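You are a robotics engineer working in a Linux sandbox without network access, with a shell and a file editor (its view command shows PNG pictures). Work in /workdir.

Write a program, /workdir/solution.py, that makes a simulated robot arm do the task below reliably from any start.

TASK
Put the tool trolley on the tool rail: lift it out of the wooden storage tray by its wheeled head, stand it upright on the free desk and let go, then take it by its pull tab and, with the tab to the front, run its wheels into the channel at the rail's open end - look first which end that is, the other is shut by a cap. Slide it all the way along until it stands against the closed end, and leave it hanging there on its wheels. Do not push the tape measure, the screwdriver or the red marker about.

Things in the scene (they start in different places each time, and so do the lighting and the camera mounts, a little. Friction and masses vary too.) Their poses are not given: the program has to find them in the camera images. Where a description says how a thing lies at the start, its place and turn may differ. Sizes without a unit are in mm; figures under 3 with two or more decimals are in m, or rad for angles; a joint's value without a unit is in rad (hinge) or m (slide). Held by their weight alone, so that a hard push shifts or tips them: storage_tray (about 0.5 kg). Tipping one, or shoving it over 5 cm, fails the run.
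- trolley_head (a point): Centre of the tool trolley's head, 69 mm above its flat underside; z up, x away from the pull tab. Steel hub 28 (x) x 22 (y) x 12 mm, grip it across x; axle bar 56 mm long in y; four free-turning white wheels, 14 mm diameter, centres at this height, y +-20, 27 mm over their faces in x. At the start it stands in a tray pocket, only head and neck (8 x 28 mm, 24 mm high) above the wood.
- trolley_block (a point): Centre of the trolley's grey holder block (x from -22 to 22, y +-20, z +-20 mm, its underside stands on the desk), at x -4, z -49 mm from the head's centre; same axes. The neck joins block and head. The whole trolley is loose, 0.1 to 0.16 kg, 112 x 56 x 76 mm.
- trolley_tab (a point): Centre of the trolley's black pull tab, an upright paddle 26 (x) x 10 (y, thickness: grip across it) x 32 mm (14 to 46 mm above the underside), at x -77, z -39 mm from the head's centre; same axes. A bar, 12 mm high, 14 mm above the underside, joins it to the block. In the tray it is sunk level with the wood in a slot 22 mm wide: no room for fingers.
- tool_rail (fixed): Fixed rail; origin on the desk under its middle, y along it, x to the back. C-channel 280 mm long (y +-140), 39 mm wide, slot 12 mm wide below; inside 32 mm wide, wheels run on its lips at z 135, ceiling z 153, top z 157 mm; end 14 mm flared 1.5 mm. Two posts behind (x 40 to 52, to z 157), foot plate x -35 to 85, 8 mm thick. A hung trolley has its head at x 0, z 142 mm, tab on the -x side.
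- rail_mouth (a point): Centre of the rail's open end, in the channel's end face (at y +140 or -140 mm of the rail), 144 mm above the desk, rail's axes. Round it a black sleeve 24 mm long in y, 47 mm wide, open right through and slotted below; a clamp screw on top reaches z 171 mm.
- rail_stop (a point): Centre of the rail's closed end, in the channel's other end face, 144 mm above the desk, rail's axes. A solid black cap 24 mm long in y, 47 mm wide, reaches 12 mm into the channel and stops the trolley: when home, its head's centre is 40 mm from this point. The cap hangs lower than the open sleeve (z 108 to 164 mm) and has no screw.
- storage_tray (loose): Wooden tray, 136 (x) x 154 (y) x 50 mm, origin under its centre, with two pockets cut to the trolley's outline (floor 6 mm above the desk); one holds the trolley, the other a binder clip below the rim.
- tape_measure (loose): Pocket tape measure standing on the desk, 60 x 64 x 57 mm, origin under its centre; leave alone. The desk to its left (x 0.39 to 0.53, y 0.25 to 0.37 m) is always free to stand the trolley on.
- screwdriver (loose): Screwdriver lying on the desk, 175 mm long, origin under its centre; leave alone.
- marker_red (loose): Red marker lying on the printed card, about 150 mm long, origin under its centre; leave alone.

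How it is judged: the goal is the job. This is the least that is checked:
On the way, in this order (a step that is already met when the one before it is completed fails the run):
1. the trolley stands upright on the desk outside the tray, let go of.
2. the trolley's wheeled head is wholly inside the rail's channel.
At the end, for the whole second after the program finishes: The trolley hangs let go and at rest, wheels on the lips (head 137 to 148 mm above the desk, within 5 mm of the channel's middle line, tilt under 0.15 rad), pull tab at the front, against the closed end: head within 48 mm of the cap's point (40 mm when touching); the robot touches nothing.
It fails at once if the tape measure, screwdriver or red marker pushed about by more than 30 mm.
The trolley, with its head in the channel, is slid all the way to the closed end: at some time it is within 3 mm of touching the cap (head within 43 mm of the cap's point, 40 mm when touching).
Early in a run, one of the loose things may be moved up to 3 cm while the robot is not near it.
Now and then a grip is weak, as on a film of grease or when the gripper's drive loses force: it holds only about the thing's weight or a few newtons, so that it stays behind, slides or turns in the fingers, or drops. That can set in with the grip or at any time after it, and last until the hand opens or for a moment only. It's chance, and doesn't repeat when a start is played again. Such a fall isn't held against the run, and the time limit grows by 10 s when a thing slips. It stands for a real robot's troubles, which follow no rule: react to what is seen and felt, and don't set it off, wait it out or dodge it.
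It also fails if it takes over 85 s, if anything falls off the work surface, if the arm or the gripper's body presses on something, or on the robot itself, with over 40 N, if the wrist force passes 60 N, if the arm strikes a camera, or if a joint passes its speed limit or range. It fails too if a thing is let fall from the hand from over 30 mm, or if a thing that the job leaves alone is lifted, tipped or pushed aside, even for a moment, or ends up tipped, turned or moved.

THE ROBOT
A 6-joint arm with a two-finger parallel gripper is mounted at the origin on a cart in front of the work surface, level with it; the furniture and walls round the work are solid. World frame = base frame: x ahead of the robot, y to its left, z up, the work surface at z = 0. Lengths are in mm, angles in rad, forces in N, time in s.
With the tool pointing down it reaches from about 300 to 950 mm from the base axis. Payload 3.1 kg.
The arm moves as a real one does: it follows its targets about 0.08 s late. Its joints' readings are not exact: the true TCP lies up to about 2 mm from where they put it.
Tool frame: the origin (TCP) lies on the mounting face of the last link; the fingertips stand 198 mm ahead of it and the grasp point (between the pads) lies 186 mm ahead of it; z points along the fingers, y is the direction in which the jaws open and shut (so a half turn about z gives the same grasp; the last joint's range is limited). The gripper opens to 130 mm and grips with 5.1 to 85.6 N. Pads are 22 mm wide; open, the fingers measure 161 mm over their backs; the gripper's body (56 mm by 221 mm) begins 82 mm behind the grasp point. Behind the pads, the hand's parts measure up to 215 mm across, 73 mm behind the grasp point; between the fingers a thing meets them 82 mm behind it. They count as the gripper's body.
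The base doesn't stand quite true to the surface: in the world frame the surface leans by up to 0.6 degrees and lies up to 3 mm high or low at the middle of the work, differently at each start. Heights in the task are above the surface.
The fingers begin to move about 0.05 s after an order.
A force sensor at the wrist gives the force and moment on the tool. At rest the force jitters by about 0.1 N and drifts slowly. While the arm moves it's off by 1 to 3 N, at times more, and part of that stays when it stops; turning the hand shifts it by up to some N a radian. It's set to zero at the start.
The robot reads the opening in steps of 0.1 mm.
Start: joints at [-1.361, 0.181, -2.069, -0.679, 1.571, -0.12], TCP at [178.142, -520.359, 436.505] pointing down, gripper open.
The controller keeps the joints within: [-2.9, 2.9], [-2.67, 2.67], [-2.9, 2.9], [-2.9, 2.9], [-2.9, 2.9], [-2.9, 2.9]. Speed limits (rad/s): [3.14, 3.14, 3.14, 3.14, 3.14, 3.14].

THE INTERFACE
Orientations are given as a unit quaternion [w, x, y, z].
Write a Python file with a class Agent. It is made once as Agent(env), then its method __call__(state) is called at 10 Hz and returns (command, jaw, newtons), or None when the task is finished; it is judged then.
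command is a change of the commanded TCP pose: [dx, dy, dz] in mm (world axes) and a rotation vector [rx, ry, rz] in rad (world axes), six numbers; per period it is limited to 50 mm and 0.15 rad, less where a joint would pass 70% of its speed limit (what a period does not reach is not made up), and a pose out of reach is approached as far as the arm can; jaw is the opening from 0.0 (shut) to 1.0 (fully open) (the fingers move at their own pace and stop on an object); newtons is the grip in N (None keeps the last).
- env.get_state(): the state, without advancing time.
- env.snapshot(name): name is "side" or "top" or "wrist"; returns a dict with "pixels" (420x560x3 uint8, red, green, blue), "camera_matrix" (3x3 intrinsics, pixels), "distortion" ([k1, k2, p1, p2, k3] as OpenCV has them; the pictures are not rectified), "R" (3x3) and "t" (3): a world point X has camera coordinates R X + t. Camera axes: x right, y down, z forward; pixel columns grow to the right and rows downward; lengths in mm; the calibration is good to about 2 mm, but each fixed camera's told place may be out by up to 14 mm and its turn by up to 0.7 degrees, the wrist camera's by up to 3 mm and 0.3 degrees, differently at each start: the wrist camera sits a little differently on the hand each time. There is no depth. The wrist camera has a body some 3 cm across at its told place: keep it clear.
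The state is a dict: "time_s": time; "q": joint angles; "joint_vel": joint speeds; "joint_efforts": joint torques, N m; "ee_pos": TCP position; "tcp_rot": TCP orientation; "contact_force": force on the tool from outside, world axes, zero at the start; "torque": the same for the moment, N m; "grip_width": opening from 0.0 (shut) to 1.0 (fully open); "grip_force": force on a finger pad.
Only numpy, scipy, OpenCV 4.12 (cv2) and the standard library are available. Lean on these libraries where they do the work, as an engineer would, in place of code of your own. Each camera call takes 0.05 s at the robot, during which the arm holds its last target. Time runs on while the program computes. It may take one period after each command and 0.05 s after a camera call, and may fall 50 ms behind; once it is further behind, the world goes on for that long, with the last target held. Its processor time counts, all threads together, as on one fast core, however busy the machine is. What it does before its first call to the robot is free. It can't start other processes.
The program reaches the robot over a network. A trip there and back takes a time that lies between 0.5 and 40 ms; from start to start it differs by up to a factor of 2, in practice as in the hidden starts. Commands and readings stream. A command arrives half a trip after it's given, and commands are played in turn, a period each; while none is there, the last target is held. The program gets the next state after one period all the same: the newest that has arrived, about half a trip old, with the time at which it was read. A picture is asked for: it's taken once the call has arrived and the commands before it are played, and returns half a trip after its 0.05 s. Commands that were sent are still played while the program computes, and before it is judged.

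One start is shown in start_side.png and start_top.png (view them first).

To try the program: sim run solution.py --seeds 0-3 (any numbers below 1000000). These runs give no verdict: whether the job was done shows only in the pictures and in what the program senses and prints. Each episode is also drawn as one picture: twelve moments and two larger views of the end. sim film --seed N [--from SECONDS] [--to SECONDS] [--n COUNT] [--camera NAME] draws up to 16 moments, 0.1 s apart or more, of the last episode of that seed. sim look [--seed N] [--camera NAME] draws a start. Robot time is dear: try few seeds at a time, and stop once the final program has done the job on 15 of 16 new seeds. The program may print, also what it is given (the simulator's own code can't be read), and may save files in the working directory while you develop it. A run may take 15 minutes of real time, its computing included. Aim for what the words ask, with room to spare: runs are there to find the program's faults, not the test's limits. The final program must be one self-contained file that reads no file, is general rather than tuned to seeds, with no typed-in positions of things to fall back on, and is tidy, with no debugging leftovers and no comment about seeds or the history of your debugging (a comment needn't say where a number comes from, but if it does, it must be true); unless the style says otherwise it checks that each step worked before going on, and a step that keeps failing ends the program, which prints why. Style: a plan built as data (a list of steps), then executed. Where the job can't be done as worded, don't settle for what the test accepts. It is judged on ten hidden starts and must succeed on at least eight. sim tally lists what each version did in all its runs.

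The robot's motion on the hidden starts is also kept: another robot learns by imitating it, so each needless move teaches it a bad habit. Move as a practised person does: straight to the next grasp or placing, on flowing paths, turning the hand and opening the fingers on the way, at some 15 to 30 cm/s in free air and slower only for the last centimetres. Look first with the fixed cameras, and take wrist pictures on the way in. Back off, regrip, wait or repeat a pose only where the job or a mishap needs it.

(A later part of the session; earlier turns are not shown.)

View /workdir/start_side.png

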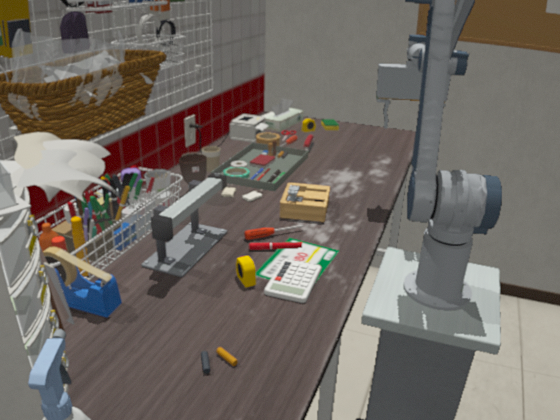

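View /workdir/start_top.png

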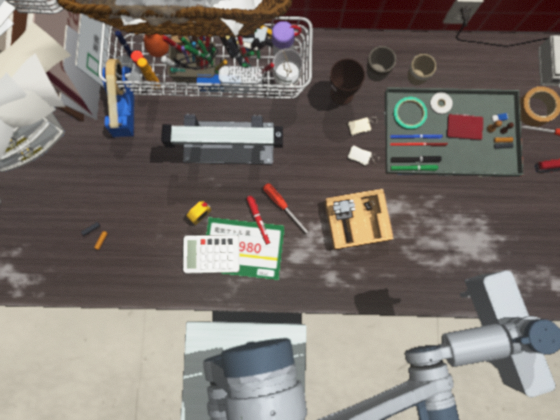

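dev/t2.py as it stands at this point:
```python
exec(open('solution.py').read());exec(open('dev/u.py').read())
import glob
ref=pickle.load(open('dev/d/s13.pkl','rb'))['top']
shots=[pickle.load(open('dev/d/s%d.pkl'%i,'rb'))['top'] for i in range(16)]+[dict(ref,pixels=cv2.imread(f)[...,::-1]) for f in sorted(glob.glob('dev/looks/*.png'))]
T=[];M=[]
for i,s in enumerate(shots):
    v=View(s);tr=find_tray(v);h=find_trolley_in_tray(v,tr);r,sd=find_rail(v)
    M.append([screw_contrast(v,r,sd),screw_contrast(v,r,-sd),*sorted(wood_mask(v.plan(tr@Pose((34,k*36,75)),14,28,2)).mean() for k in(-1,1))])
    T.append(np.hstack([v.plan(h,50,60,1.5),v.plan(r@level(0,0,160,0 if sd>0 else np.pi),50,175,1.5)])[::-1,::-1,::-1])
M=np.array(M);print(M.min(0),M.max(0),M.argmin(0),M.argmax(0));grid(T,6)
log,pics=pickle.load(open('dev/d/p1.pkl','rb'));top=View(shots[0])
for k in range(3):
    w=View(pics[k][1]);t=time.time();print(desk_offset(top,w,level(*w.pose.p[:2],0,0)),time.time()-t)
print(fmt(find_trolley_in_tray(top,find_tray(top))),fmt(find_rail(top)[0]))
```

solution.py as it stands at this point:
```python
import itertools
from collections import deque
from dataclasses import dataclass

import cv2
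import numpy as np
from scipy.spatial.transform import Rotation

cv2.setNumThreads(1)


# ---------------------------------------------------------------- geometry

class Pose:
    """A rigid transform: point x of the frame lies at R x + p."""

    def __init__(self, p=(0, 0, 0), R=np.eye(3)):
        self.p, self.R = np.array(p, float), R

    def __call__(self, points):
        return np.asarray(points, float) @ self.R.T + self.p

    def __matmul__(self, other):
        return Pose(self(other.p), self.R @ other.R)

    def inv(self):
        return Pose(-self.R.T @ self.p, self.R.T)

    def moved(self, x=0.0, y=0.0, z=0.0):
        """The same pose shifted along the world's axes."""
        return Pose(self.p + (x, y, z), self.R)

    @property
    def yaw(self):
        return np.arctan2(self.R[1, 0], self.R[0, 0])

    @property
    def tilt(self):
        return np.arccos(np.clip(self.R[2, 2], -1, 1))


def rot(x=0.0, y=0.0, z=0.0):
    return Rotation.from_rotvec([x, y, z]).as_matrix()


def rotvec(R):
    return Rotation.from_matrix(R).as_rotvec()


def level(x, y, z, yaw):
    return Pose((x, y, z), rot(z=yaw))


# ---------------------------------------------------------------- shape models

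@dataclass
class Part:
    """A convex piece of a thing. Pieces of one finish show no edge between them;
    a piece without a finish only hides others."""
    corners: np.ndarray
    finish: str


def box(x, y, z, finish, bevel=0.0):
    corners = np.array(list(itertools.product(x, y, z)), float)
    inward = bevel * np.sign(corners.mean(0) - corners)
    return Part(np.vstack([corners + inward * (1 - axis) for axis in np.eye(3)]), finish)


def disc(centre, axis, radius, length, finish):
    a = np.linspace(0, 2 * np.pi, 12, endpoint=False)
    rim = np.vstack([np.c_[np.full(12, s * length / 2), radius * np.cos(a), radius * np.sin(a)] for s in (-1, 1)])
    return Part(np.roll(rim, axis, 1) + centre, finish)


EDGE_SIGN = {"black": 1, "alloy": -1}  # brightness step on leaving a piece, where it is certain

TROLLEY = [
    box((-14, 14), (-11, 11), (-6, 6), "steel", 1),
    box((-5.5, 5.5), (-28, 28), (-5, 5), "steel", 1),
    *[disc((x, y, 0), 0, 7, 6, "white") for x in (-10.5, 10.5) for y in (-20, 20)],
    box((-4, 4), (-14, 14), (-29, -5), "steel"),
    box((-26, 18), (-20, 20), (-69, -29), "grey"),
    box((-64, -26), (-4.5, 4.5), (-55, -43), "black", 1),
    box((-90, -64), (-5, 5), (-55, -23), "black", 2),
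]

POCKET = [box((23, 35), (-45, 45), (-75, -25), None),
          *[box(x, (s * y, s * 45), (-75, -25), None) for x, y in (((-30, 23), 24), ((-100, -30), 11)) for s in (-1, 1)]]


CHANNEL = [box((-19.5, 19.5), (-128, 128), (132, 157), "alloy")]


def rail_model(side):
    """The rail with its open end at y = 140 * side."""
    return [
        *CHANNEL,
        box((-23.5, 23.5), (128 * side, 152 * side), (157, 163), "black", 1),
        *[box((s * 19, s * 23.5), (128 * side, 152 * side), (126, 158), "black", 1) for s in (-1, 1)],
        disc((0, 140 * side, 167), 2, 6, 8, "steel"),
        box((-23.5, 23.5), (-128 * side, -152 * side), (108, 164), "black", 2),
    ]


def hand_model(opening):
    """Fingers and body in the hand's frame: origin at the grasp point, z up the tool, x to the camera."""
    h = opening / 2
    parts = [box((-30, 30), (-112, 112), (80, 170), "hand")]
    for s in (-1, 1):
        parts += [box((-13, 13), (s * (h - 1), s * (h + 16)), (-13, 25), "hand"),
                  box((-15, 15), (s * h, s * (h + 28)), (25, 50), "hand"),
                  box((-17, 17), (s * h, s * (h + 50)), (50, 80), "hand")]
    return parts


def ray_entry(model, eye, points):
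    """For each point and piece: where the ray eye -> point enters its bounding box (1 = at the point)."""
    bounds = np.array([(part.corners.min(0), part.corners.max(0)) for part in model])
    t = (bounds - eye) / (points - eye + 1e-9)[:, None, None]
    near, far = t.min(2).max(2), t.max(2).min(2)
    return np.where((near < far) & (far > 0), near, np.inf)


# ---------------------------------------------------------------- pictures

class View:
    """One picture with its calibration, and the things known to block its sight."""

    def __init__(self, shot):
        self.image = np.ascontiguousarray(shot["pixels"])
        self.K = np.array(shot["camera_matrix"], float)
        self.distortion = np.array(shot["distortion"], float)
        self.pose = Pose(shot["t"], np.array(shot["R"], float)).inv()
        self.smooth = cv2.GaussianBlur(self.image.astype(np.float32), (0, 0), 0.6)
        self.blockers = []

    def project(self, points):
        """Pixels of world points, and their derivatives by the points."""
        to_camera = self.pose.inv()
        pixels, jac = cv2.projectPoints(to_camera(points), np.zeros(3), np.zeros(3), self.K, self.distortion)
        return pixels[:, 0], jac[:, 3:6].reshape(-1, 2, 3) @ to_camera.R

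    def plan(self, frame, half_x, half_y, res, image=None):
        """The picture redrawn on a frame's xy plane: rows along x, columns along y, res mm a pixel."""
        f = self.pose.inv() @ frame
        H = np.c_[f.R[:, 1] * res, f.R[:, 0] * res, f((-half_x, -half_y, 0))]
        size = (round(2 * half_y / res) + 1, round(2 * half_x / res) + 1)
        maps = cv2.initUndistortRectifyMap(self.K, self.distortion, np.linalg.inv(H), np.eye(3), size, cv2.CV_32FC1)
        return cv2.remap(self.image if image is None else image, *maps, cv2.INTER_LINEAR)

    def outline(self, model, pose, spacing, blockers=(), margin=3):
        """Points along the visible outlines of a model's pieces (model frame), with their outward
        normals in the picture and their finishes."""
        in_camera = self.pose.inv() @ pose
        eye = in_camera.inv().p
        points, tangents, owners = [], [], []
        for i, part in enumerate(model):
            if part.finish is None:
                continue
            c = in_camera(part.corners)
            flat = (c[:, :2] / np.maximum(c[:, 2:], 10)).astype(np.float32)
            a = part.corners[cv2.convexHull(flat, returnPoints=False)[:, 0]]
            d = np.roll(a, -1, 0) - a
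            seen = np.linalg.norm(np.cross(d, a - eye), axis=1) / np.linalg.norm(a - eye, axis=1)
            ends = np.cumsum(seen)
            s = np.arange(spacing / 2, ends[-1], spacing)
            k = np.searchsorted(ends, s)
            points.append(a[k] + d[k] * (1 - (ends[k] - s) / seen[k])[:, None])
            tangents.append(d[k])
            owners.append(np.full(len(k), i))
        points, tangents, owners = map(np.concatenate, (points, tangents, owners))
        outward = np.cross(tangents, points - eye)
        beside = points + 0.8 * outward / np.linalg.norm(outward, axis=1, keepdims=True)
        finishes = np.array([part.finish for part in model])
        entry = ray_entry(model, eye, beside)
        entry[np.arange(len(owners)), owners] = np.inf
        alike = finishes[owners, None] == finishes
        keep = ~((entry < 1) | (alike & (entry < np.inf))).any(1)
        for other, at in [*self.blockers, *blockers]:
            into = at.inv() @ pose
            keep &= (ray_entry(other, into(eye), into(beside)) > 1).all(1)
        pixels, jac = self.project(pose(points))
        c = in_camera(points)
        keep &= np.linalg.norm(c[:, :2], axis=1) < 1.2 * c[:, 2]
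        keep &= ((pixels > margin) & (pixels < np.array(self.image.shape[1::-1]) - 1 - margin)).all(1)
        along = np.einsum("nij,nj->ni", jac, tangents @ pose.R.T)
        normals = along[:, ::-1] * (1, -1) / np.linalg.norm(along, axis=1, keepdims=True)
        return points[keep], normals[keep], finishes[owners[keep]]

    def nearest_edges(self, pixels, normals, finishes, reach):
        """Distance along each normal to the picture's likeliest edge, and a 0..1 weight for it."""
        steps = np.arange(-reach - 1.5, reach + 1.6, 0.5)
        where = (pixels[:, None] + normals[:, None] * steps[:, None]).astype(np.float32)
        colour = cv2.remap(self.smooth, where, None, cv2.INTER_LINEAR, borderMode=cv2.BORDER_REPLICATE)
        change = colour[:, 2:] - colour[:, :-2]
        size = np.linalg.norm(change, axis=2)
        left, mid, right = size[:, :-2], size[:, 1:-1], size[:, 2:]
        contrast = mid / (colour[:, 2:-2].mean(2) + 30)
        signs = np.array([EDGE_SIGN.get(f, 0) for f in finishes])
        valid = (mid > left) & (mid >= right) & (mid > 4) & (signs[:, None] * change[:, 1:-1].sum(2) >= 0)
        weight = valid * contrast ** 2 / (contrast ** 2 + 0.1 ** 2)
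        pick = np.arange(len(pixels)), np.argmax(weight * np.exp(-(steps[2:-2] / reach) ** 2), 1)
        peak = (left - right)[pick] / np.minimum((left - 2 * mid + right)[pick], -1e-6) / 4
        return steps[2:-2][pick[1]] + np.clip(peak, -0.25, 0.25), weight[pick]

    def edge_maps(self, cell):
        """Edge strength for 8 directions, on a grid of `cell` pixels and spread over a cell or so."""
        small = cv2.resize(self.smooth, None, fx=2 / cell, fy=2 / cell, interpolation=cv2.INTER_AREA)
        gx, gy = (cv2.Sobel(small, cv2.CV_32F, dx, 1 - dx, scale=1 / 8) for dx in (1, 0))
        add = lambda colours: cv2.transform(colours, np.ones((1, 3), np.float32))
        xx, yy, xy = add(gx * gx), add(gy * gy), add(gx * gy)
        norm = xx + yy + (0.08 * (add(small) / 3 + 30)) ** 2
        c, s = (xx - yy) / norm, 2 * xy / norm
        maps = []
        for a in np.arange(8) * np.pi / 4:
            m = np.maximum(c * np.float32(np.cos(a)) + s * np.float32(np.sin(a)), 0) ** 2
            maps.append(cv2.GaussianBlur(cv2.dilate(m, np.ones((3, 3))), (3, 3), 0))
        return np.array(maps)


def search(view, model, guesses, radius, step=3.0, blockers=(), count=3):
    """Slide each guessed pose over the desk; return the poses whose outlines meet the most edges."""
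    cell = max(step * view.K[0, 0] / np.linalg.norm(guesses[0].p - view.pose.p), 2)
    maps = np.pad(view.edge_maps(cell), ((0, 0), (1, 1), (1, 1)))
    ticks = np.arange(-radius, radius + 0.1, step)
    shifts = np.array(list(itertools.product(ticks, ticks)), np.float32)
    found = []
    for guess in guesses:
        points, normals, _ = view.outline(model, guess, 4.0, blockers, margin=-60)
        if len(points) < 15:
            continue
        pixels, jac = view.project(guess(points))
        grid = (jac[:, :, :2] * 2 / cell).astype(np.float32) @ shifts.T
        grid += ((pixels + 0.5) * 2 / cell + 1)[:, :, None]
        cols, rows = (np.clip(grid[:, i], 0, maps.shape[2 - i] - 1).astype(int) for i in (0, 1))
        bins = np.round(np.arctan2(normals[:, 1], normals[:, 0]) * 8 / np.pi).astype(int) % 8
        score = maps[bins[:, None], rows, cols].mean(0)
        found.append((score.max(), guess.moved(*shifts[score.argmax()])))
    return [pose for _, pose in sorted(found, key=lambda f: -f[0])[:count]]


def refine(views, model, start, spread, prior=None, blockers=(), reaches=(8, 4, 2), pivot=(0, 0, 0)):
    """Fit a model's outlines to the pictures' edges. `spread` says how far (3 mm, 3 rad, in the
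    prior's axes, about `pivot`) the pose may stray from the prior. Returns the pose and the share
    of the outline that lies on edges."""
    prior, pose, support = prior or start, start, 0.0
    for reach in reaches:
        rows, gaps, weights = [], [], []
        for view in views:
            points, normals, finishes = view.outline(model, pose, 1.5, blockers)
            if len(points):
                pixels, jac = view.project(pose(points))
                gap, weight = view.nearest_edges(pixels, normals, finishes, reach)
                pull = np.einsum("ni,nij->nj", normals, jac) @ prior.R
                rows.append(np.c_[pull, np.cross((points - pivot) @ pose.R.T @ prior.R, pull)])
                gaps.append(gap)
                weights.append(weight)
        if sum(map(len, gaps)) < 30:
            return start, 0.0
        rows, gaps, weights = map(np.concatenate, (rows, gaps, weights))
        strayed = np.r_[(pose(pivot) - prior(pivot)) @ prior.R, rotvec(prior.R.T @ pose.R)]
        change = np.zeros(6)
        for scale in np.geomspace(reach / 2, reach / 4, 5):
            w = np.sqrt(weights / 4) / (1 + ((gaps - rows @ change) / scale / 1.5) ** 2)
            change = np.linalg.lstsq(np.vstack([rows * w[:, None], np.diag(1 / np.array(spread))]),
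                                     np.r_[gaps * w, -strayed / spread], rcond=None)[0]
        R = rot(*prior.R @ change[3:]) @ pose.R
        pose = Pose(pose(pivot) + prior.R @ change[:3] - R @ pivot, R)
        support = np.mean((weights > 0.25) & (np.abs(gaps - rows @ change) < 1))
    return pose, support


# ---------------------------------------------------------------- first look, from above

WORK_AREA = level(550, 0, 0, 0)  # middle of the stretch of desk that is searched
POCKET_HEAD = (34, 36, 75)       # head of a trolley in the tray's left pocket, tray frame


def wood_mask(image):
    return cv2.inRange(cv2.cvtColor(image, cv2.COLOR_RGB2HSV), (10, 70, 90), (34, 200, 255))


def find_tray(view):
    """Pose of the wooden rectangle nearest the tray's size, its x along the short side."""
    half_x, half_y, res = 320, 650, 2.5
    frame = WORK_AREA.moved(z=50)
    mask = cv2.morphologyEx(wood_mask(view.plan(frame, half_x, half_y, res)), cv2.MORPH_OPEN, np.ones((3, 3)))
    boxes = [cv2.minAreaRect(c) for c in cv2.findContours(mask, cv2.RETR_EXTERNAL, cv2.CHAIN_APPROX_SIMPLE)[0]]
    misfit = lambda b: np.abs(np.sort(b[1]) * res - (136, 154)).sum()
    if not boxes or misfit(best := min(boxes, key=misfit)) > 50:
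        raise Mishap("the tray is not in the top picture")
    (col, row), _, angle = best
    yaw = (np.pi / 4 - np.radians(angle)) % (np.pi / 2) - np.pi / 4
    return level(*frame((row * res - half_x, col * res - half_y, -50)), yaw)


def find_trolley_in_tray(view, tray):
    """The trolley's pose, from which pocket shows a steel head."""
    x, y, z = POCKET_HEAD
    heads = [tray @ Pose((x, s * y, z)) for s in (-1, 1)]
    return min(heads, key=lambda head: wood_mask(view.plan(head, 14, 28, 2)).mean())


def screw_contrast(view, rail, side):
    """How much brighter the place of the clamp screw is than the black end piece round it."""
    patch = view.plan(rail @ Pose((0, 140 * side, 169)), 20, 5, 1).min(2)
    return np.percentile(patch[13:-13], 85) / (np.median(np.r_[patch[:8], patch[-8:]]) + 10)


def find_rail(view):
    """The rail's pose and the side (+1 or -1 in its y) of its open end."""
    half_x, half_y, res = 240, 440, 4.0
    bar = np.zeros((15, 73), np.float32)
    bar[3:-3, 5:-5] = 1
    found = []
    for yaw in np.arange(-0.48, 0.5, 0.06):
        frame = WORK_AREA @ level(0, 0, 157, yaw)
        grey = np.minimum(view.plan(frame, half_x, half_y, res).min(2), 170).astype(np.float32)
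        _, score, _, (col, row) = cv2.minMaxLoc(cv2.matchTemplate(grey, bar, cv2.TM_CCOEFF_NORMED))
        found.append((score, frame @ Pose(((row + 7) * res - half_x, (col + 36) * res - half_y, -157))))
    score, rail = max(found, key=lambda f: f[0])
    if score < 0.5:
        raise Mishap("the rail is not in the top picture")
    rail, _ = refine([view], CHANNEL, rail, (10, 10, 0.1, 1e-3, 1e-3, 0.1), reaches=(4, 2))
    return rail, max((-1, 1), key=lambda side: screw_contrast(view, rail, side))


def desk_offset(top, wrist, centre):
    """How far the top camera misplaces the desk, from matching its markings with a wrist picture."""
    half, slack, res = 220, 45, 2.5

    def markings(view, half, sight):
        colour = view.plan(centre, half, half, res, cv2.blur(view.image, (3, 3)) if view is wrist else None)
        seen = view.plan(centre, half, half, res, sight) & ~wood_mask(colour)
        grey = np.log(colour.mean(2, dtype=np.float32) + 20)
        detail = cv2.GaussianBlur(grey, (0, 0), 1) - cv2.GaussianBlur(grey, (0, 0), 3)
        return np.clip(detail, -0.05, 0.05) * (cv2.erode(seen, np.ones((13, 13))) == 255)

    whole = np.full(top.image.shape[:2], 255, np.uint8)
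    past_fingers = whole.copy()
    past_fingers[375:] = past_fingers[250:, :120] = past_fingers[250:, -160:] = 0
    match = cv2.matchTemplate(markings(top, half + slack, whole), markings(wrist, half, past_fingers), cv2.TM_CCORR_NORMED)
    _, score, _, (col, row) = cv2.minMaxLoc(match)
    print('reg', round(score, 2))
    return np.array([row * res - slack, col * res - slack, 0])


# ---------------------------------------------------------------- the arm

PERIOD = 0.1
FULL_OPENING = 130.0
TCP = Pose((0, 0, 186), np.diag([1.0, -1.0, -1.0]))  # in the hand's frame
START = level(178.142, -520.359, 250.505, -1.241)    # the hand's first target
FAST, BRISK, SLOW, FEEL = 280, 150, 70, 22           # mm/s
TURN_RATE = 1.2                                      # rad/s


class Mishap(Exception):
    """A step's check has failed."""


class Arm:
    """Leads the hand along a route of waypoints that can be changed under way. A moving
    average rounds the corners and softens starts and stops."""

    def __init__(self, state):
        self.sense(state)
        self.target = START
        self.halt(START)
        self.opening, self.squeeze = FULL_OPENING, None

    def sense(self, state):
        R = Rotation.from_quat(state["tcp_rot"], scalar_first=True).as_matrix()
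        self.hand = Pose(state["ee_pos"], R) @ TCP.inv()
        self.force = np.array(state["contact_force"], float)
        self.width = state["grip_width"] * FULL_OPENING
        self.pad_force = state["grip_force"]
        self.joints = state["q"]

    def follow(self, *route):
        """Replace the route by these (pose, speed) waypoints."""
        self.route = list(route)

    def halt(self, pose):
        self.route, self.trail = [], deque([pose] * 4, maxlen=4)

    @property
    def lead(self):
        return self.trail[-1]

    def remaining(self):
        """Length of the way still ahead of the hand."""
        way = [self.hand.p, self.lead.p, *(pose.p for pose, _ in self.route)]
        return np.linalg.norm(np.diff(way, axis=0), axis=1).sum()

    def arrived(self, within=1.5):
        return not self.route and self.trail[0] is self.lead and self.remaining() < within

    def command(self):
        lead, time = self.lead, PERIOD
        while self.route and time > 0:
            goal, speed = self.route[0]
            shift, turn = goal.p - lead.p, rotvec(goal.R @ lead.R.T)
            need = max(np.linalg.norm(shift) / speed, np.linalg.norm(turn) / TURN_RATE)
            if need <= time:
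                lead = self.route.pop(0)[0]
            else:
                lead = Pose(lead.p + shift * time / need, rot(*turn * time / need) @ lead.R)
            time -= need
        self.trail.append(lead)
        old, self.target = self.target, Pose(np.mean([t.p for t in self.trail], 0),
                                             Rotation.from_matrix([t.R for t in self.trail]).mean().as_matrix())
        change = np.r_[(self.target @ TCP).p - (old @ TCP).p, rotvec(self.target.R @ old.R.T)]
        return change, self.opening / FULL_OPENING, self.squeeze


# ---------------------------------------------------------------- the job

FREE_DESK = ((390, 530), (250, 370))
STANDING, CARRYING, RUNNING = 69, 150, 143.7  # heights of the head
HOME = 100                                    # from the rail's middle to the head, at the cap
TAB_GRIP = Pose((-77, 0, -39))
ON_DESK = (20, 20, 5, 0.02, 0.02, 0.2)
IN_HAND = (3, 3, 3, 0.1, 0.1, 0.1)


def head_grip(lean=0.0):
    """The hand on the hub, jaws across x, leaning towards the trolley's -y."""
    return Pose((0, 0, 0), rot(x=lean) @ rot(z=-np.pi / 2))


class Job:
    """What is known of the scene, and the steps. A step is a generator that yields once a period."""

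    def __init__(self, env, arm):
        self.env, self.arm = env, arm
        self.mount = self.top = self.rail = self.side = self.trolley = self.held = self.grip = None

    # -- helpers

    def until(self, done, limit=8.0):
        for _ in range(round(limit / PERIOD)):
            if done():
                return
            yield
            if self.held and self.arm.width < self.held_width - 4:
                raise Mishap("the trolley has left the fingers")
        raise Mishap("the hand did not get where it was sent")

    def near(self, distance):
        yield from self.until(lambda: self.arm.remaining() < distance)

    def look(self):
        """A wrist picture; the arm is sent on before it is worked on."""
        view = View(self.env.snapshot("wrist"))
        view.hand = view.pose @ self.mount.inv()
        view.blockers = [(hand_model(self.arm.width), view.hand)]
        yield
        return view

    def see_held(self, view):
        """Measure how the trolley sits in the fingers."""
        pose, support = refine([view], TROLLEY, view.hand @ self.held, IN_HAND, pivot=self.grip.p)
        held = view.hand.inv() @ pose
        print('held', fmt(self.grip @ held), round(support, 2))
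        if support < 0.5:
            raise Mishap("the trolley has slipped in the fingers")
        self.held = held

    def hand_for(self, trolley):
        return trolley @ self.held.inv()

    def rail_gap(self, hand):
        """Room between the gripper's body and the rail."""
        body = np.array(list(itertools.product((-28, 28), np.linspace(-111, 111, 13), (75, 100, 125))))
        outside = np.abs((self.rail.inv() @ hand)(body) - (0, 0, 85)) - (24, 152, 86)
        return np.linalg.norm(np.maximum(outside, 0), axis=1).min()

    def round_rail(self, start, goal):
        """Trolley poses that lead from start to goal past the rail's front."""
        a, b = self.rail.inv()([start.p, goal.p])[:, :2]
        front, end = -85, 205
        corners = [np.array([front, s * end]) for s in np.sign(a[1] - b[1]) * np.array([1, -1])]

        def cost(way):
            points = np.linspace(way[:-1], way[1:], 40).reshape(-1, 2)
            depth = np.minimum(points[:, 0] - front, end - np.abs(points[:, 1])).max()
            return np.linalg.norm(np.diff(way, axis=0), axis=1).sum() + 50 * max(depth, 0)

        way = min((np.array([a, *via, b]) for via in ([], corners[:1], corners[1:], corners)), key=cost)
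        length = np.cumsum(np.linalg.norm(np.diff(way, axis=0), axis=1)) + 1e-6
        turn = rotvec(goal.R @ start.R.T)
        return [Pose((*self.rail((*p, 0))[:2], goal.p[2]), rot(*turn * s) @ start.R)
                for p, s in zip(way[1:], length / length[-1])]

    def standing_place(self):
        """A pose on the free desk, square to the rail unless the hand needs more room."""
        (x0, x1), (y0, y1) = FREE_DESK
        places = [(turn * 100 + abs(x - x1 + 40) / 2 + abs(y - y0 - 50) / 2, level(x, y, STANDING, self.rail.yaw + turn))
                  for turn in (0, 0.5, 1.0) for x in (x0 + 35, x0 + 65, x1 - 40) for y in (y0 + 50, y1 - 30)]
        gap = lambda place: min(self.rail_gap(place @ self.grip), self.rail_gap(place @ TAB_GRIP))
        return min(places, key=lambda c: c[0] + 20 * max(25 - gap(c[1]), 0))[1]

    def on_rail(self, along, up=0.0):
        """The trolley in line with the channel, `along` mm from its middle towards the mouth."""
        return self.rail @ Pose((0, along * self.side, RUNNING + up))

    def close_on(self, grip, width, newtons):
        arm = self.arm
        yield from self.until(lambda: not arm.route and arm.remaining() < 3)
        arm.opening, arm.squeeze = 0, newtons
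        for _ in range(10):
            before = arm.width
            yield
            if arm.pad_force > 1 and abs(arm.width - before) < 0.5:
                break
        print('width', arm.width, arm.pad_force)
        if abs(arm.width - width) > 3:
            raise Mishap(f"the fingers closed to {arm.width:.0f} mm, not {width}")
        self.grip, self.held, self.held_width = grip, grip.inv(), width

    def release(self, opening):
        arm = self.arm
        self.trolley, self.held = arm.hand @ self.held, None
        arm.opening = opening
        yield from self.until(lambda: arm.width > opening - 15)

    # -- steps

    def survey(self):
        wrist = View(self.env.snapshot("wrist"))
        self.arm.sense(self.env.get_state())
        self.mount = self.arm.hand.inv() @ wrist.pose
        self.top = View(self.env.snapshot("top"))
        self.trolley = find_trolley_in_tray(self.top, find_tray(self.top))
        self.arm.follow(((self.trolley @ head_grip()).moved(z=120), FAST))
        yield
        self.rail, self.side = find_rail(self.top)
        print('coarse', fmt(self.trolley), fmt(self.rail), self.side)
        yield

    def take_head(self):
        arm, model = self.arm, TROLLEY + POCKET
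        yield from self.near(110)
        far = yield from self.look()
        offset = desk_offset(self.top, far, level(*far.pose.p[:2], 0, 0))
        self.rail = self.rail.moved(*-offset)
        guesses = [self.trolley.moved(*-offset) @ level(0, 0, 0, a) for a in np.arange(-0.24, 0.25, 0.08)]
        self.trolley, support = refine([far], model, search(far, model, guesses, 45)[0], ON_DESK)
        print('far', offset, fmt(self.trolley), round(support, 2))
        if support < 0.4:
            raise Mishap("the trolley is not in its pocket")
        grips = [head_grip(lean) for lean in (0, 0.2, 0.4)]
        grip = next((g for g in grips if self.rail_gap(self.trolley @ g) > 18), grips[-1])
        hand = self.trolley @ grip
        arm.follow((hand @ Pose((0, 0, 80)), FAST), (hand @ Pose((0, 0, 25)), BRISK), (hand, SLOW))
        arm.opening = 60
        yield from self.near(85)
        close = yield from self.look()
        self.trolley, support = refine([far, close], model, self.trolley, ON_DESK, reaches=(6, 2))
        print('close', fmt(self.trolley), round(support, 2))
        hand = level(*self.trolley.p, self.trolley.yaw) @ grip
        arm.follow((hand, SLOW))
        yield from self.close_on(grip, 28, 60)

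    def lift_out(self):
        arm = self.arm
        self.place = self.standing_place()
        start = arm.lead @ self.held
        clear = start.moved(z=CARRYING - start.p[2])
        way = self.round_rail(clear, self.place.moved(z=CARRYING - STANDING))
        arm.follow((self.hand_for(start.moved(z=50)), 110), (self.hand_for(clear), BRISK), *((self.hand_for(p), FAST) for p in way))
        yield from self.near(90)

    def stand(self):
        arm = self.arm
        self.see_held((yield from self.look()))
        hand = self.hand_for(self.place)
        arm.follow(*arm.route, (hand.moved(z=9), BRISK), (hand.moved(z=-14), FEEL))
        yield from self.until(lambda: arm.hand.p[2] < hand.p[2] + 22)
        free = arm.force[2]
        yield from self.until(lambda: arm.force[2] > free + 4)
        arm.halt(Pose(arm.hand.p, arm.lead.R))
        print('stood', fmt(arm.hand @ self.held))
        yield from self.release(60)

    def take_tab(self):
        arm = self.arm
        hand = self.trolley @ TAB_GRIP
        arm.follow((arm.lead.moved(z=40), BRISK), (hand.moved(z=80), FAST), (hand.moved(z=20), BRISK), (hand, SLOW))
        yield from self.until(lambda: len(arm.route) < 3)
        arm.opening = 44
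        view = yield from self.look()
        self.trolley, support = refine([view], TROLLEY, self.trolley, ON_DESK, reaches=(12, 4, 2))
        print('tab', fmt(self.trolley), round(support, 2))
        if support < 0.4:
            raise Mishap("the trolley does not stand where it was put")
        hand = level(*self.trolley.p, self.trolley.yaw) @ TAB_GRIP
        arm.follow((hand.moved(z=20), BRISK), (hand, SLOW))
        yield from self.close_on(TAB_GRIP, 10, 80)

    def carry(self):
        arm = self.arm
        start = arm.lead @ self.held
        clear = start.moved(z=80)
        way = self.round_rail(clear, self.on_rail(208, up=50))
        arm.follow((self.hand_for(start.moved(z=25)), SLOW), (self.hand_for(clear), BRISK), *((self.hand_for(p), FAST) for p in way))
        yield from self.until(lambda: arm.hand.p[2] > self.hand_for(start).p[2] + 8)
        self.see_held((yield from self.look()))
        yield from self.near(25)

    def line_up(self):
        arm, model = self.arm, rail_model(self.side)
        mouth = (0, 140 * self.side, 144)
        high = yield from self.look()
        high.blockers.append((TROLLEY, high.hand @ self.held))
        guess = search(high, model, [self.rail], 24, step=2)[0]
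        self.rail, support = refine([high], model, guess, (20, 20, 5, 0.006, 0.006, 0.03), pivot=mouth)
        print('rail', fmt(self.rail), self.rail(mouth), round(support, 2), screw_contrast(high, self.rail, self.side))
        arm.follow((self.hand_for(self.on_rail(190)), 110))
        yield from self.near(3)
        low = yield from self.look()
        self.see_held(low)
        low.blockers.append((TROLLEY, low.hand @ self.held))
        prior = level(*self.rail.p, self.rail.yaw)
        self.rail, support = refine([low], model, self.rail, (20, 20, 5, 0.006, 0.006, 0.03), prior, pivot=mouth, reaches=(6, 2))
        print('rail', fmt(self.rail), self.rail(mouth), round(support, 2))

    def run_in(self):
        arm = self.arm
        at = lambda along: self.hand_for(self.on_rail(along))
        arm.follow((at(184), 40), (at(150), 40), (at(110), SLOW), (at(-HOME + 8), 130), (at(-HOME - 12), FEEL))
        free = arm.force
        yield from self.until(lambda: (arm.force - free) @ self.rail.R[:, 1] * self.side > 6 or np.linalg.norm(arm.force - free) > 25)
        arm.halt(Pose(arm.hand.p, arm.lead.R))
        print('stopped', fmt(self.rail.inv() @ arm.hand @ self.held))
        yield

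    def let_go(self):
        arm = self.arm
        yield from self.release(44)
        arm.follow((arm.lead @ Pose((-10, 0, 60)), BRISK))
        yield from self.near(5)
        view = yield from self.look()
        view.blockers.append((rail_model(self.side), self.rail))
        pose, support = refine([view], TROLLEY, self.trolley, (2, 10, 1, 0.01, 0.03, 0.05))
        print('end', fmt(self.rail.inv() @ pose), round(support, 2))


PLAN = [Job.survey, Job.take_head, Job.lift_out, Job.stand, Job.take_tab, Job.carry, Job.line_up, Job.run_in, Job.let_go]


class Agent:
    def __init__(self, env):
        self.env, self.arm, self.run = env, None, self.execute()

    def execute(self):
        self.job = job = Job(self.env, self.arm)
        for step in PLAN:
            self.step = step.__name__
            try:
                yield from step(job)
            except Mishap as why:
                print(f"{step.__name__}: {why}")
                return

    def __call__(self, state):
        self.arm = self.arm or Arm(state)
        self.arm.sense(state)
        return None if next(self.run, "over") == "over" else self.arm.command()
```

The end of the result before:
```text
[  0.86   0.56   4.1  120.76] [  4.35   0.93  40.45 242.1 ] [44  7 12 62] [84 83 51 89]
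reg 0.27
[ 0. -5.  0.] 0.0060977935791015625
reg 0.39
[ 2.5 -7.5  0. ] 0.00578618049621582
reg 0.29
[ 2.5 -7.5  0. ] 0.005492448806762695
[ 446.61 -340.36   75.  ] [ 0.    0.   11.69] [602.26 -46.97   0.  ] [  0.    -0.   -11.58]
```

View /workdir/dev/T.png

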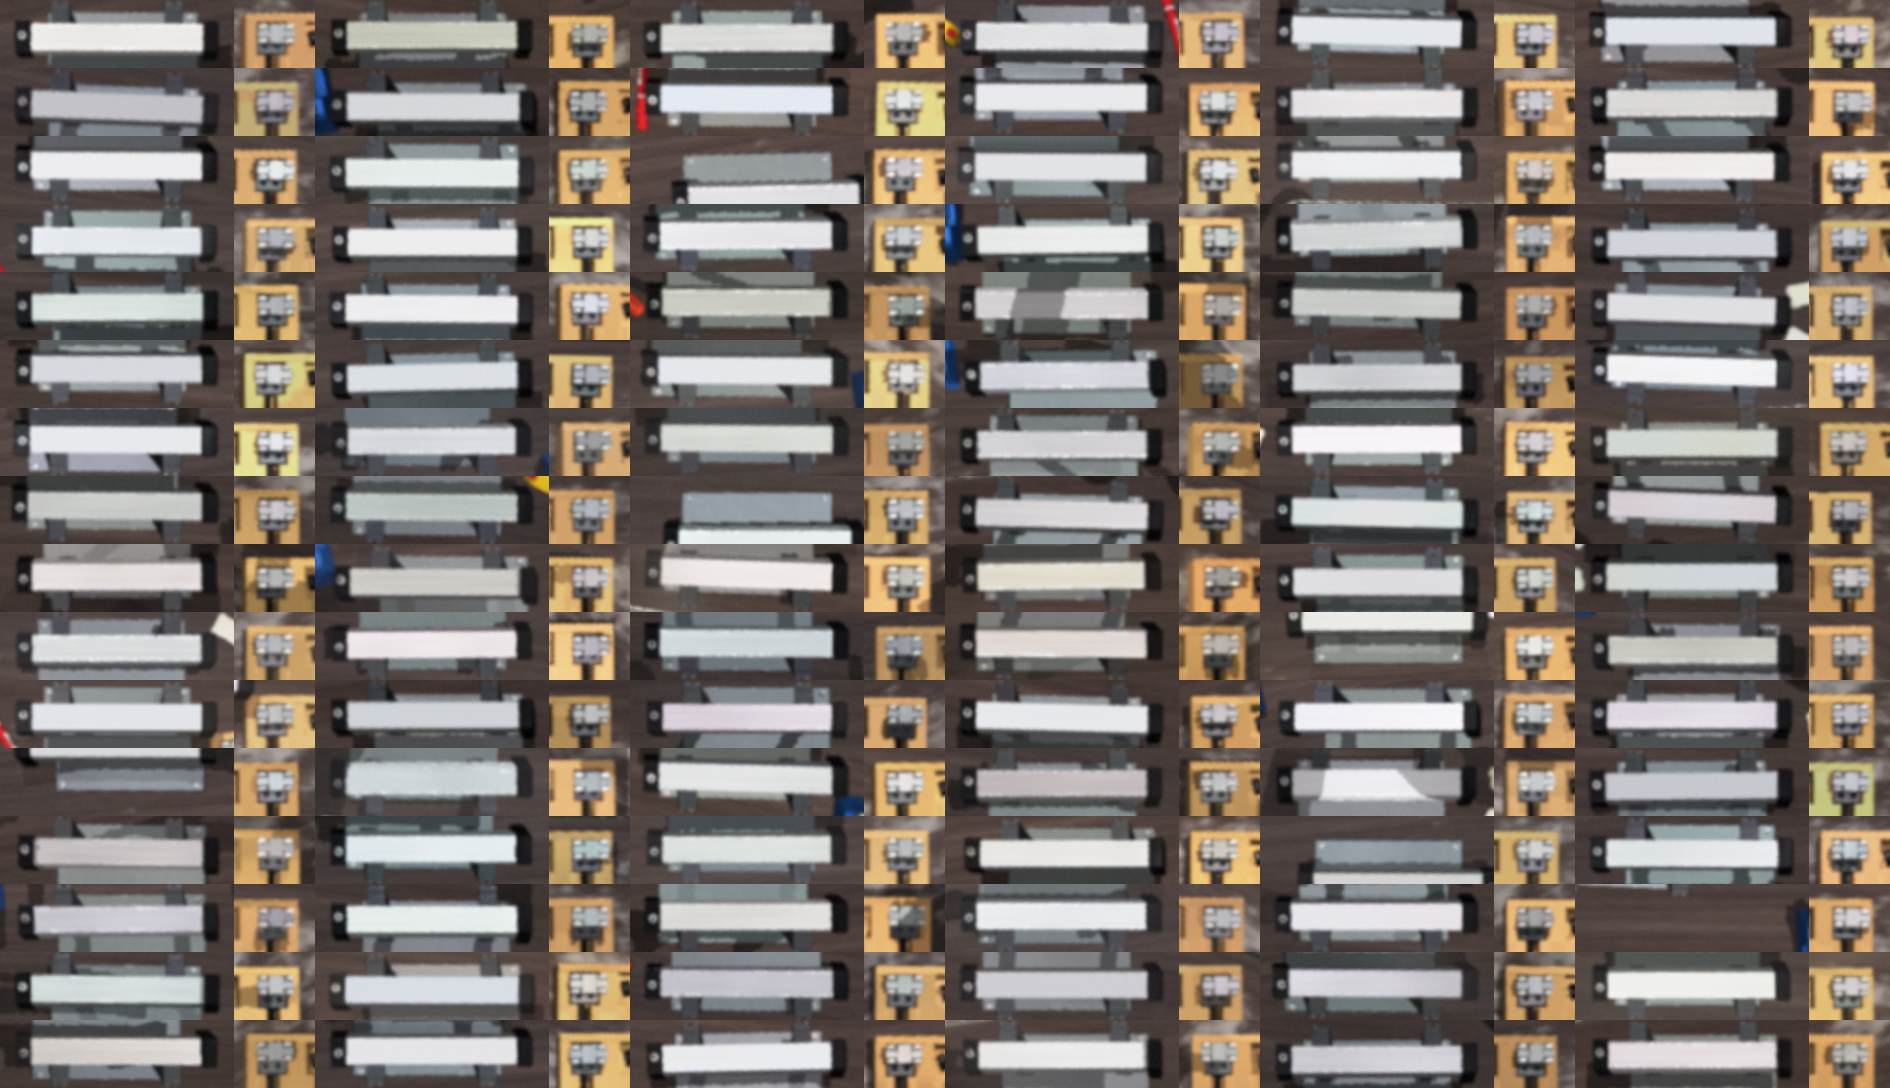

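```bash
cd /workdir; python3 - <<'E'
s=open('solution.py').read()
a=s.index('def find_rail');b=s.index('def desk_offset')
s=s[:a]+'''def find_rail(view):
    """The rail's pose and the side (+1 or -1 in its y) of its open end. The rail shows as a bar
    that is brighter than what flanks it and has a black piece at either end."""
    half_x, half_y, res = 240, 440, 4.0
    found = []
    for yaw in np.arange(-0.48, 0.5, 0.04):
        frame = WORK_AREA @ level(0, 0, 157, yaw)
        shade = np.log(cv2.cvtColor(view.plan(frame, half_x, half_y, res), cv2.COLOR_RGB2GRAY) + np.float32(20))
        across, along, bar = (cv2.blur(shade, size) for size in ((3, 9), (61, 1), (61, 9)))
        ends = [np.roll(across, 29 * s, 1) - np.roll(across, 35 * s, 1) for s in (-1, 1)]
        flanks = [bar - np.roll(along, 7 * s, 0) for s in (-1, 1)]
        _, score, _, (col, row) = cv2.minMaxLoc(np.minimum(*ends) + np.minimum(*flanks))
        found.append((score, frame @ Pose((row * res - half_x, col * res - half_y, -157))))
    score, rail = max(found, key=lambda f: f[0])
    print('railscore', score)
    if score < 0.5:
        raise Mishap("the rail is not in the top picture")
    rail, _ = refine([view], CHANNEL, rail, (10, 10, 0.1, 1e-3, 1e-3, 0.1), reaches=(3, 2))
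    return rail, max((-1, 1), key=lambda side: screw_contrast(view, rail, side))


'''+s[b:]
s=s.replace("(10, 70, 90), (34, 200, 255)","(10, 65, 85), (42, 200, 255)")
open('solution.py','w').write(s)
E
python3 dev/t2.py > dev/o2.txt; grep railscore dev/o2.txt | sort | sed -n '1,4p;$p'; grep -v railscore dev/o2.txt
```

View /workdir/dev/T.png

```text
railscore 1.4728326797485352
railscore 1.5048856735229492
railscore 1.5084805488586426
railscore 1.5385732650756836
railscore 2.1694765090942383
Traceback (most recent call last):
  File "/workdir/dev/t2.py", line 7, in <module>
    v=View(s);tr=find_tray(v);h=find_trolley_in_tray(v,tr);r,sd=find_rail(v)
                 ~~~~~~~~~^^^
  File "<string>", line 292, in find_tray
Mishap: the tray is not in the top picture
```

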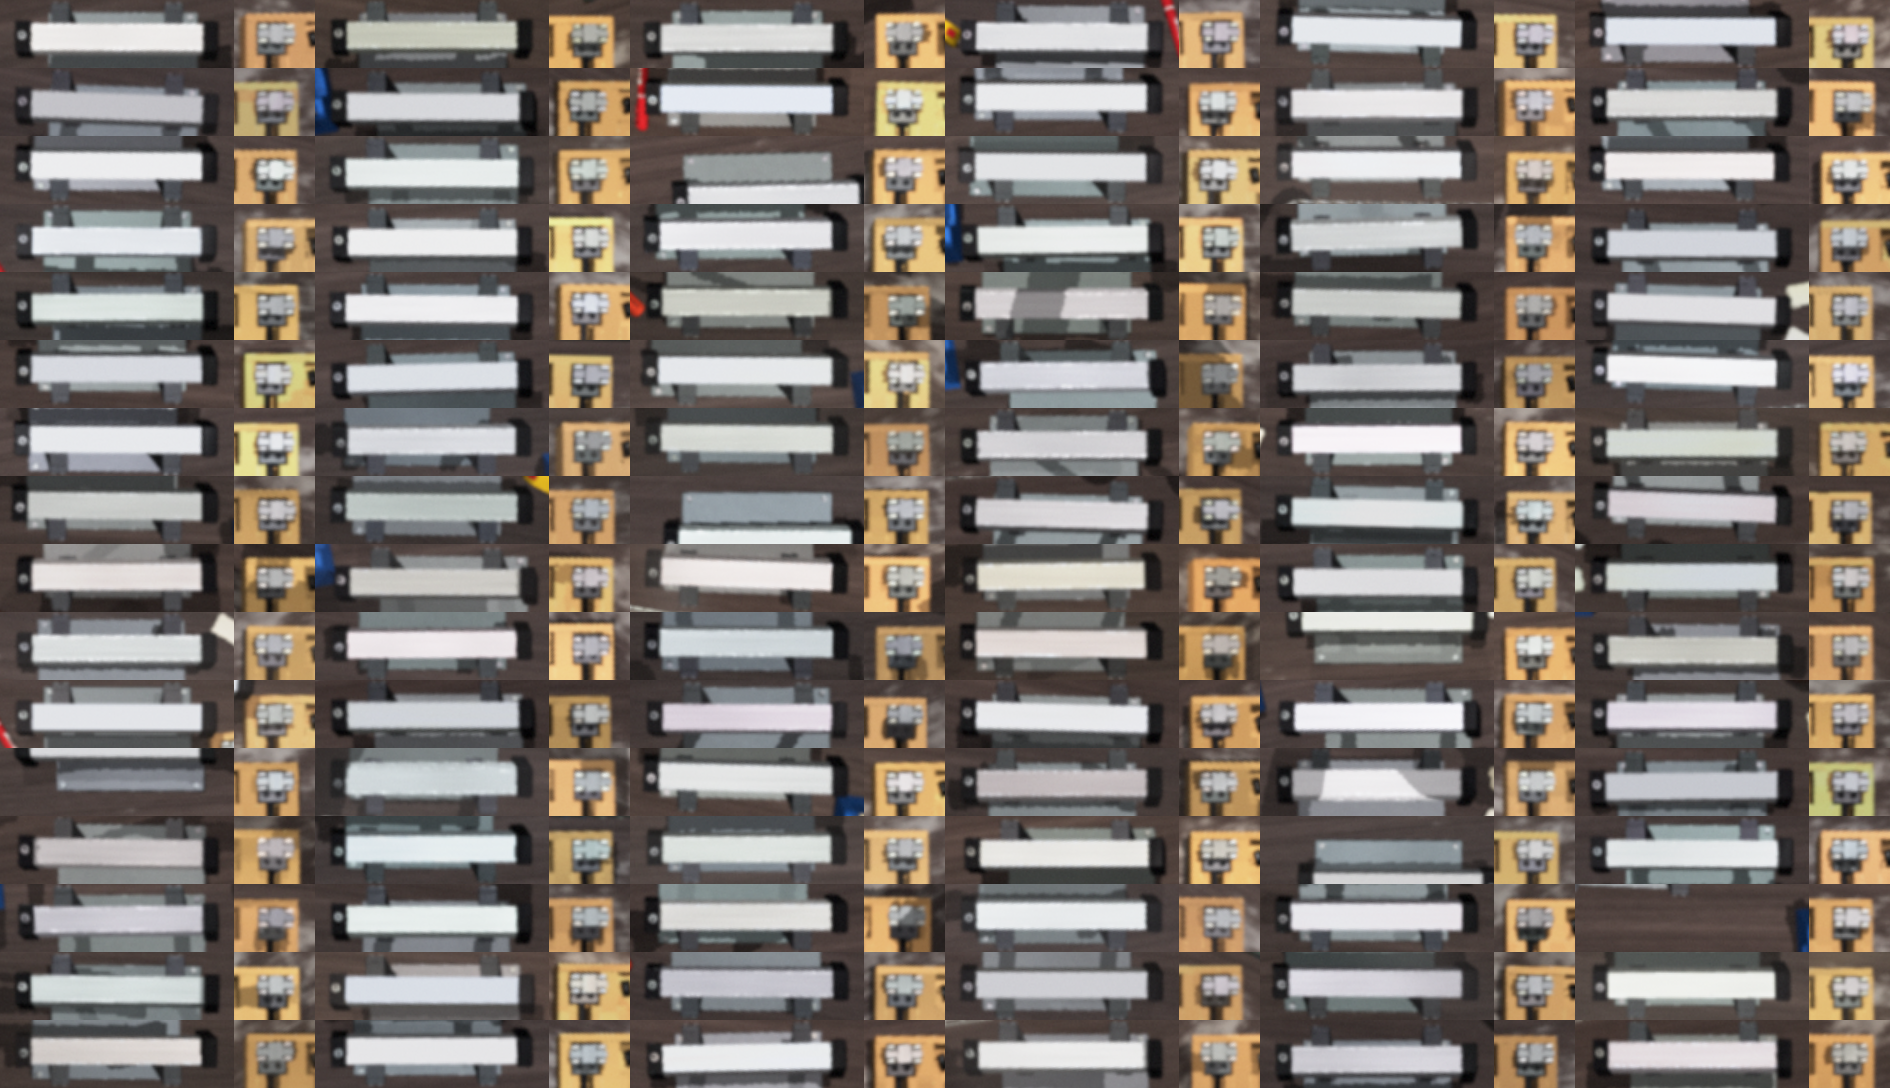

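```bash
cd /workdir; python3 - <<'E'
s=open('solution.py').read()
a=s.index('def wood_mask');b=s.index('    misfit =')
s=s[:a]+'''def wood_mask(image, least=42):
    """Pixels that are yellowish by at least this much."""
    red, green, blue = cv2.split(image.astype(np.int16))
    return np.uint8(255) * (((red + green) // 2 - blue > least) & (red - green < 1.6 * (green - blue)))


def find_tray(view):
    """Pose of the wooden rectangle nearest the tray's size, its x along the short side."""
    half_x, half_y, res = 320, 650, 2.5
    frame = WORK_AREA.moved(z=50)
    desk, boxes = view.plan(frame, half_x, half_y, res), []
    for least in (32, 42, 55):
        mask = cv2.morphologyEx(wood_mask(desk, least), cv2.MORPH_OPEN, np.ones((2, 2)))
        boxes += map(cv2.minAreaRect, cv2.findContours(mask, cv2.RETR_EXTERNAL, cv2.CHAIN_APPROX_SIMPLE)[0])
'''+s[b:]
s=s.replace("    (col, row), _, angle = best\n","    (col, row), _, angle = best\n    print('misfit',misfit(best))\n")
s=s.replace("return min(heads, key=lambda head: wood_mask(view.plan(head, 14, 28, 2)).mean())","return min(heads, key=lambda head: cv2.cvtColor(view.plan(head, 14, 28, 2), cv2.COLOR_RGB2HSV)[..., 1].mean())")
s=s.replace("from which pocket shows a steel head","from which pocket shows a colourless steel head")
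open('solution.py','w').write(s)
E
sed -i 's/wood_mask(v.plan(tr@Pose((34,k\*36,75)),14,28,2)).mean()/cv2.cvtColor(v.plan(tr@Pose((34,k*36,75)),14,28,2),cv2.COLOR_RGB2HSV)[...,1].mean()/' dev/t2.py
python3 dev/t2.py > dev/o2.txt; grep railscore dev/o2.txt | sort | sed -n '1,4p;$p';grep misfit dev/o2.txt | sort -k2 -n| tail -3; grep -v -e railscore -e misfit dev/o2.txt; sed -i "/print('misfit'/d;/print('railscore'/d" solution.py
```

View /workdir/dev/T.png

```text
railscore 1.4728326797485352
railscore 1.5048856735229492
railscore 1.5084805488586426
railscore 1.5385732650756836
railscore 2.1694765090942383
misfit 6.23260498046875
misfit 7.026700973510742
misfit 7.303504943847656
[  1.56   0.51  14.79 104.98] [  4.67   0.89  46.49 139.05] [16 24 20 19] [33 18 51 51]
reg 0.27
[ 0. -5.  0.] 0.005927085876464844
reg 0.39
[ 2.5 -7.5  0. ] 0.005417823791503906
reg 0.29
[ 2.5 -7.5  0. ] 0.005277156829833984
[ 448.89 -340.06   75.  ] [ 0.   0.  12.2] [601.81 -47.24   0.  ] [  0.    -0.   -11.41]
```

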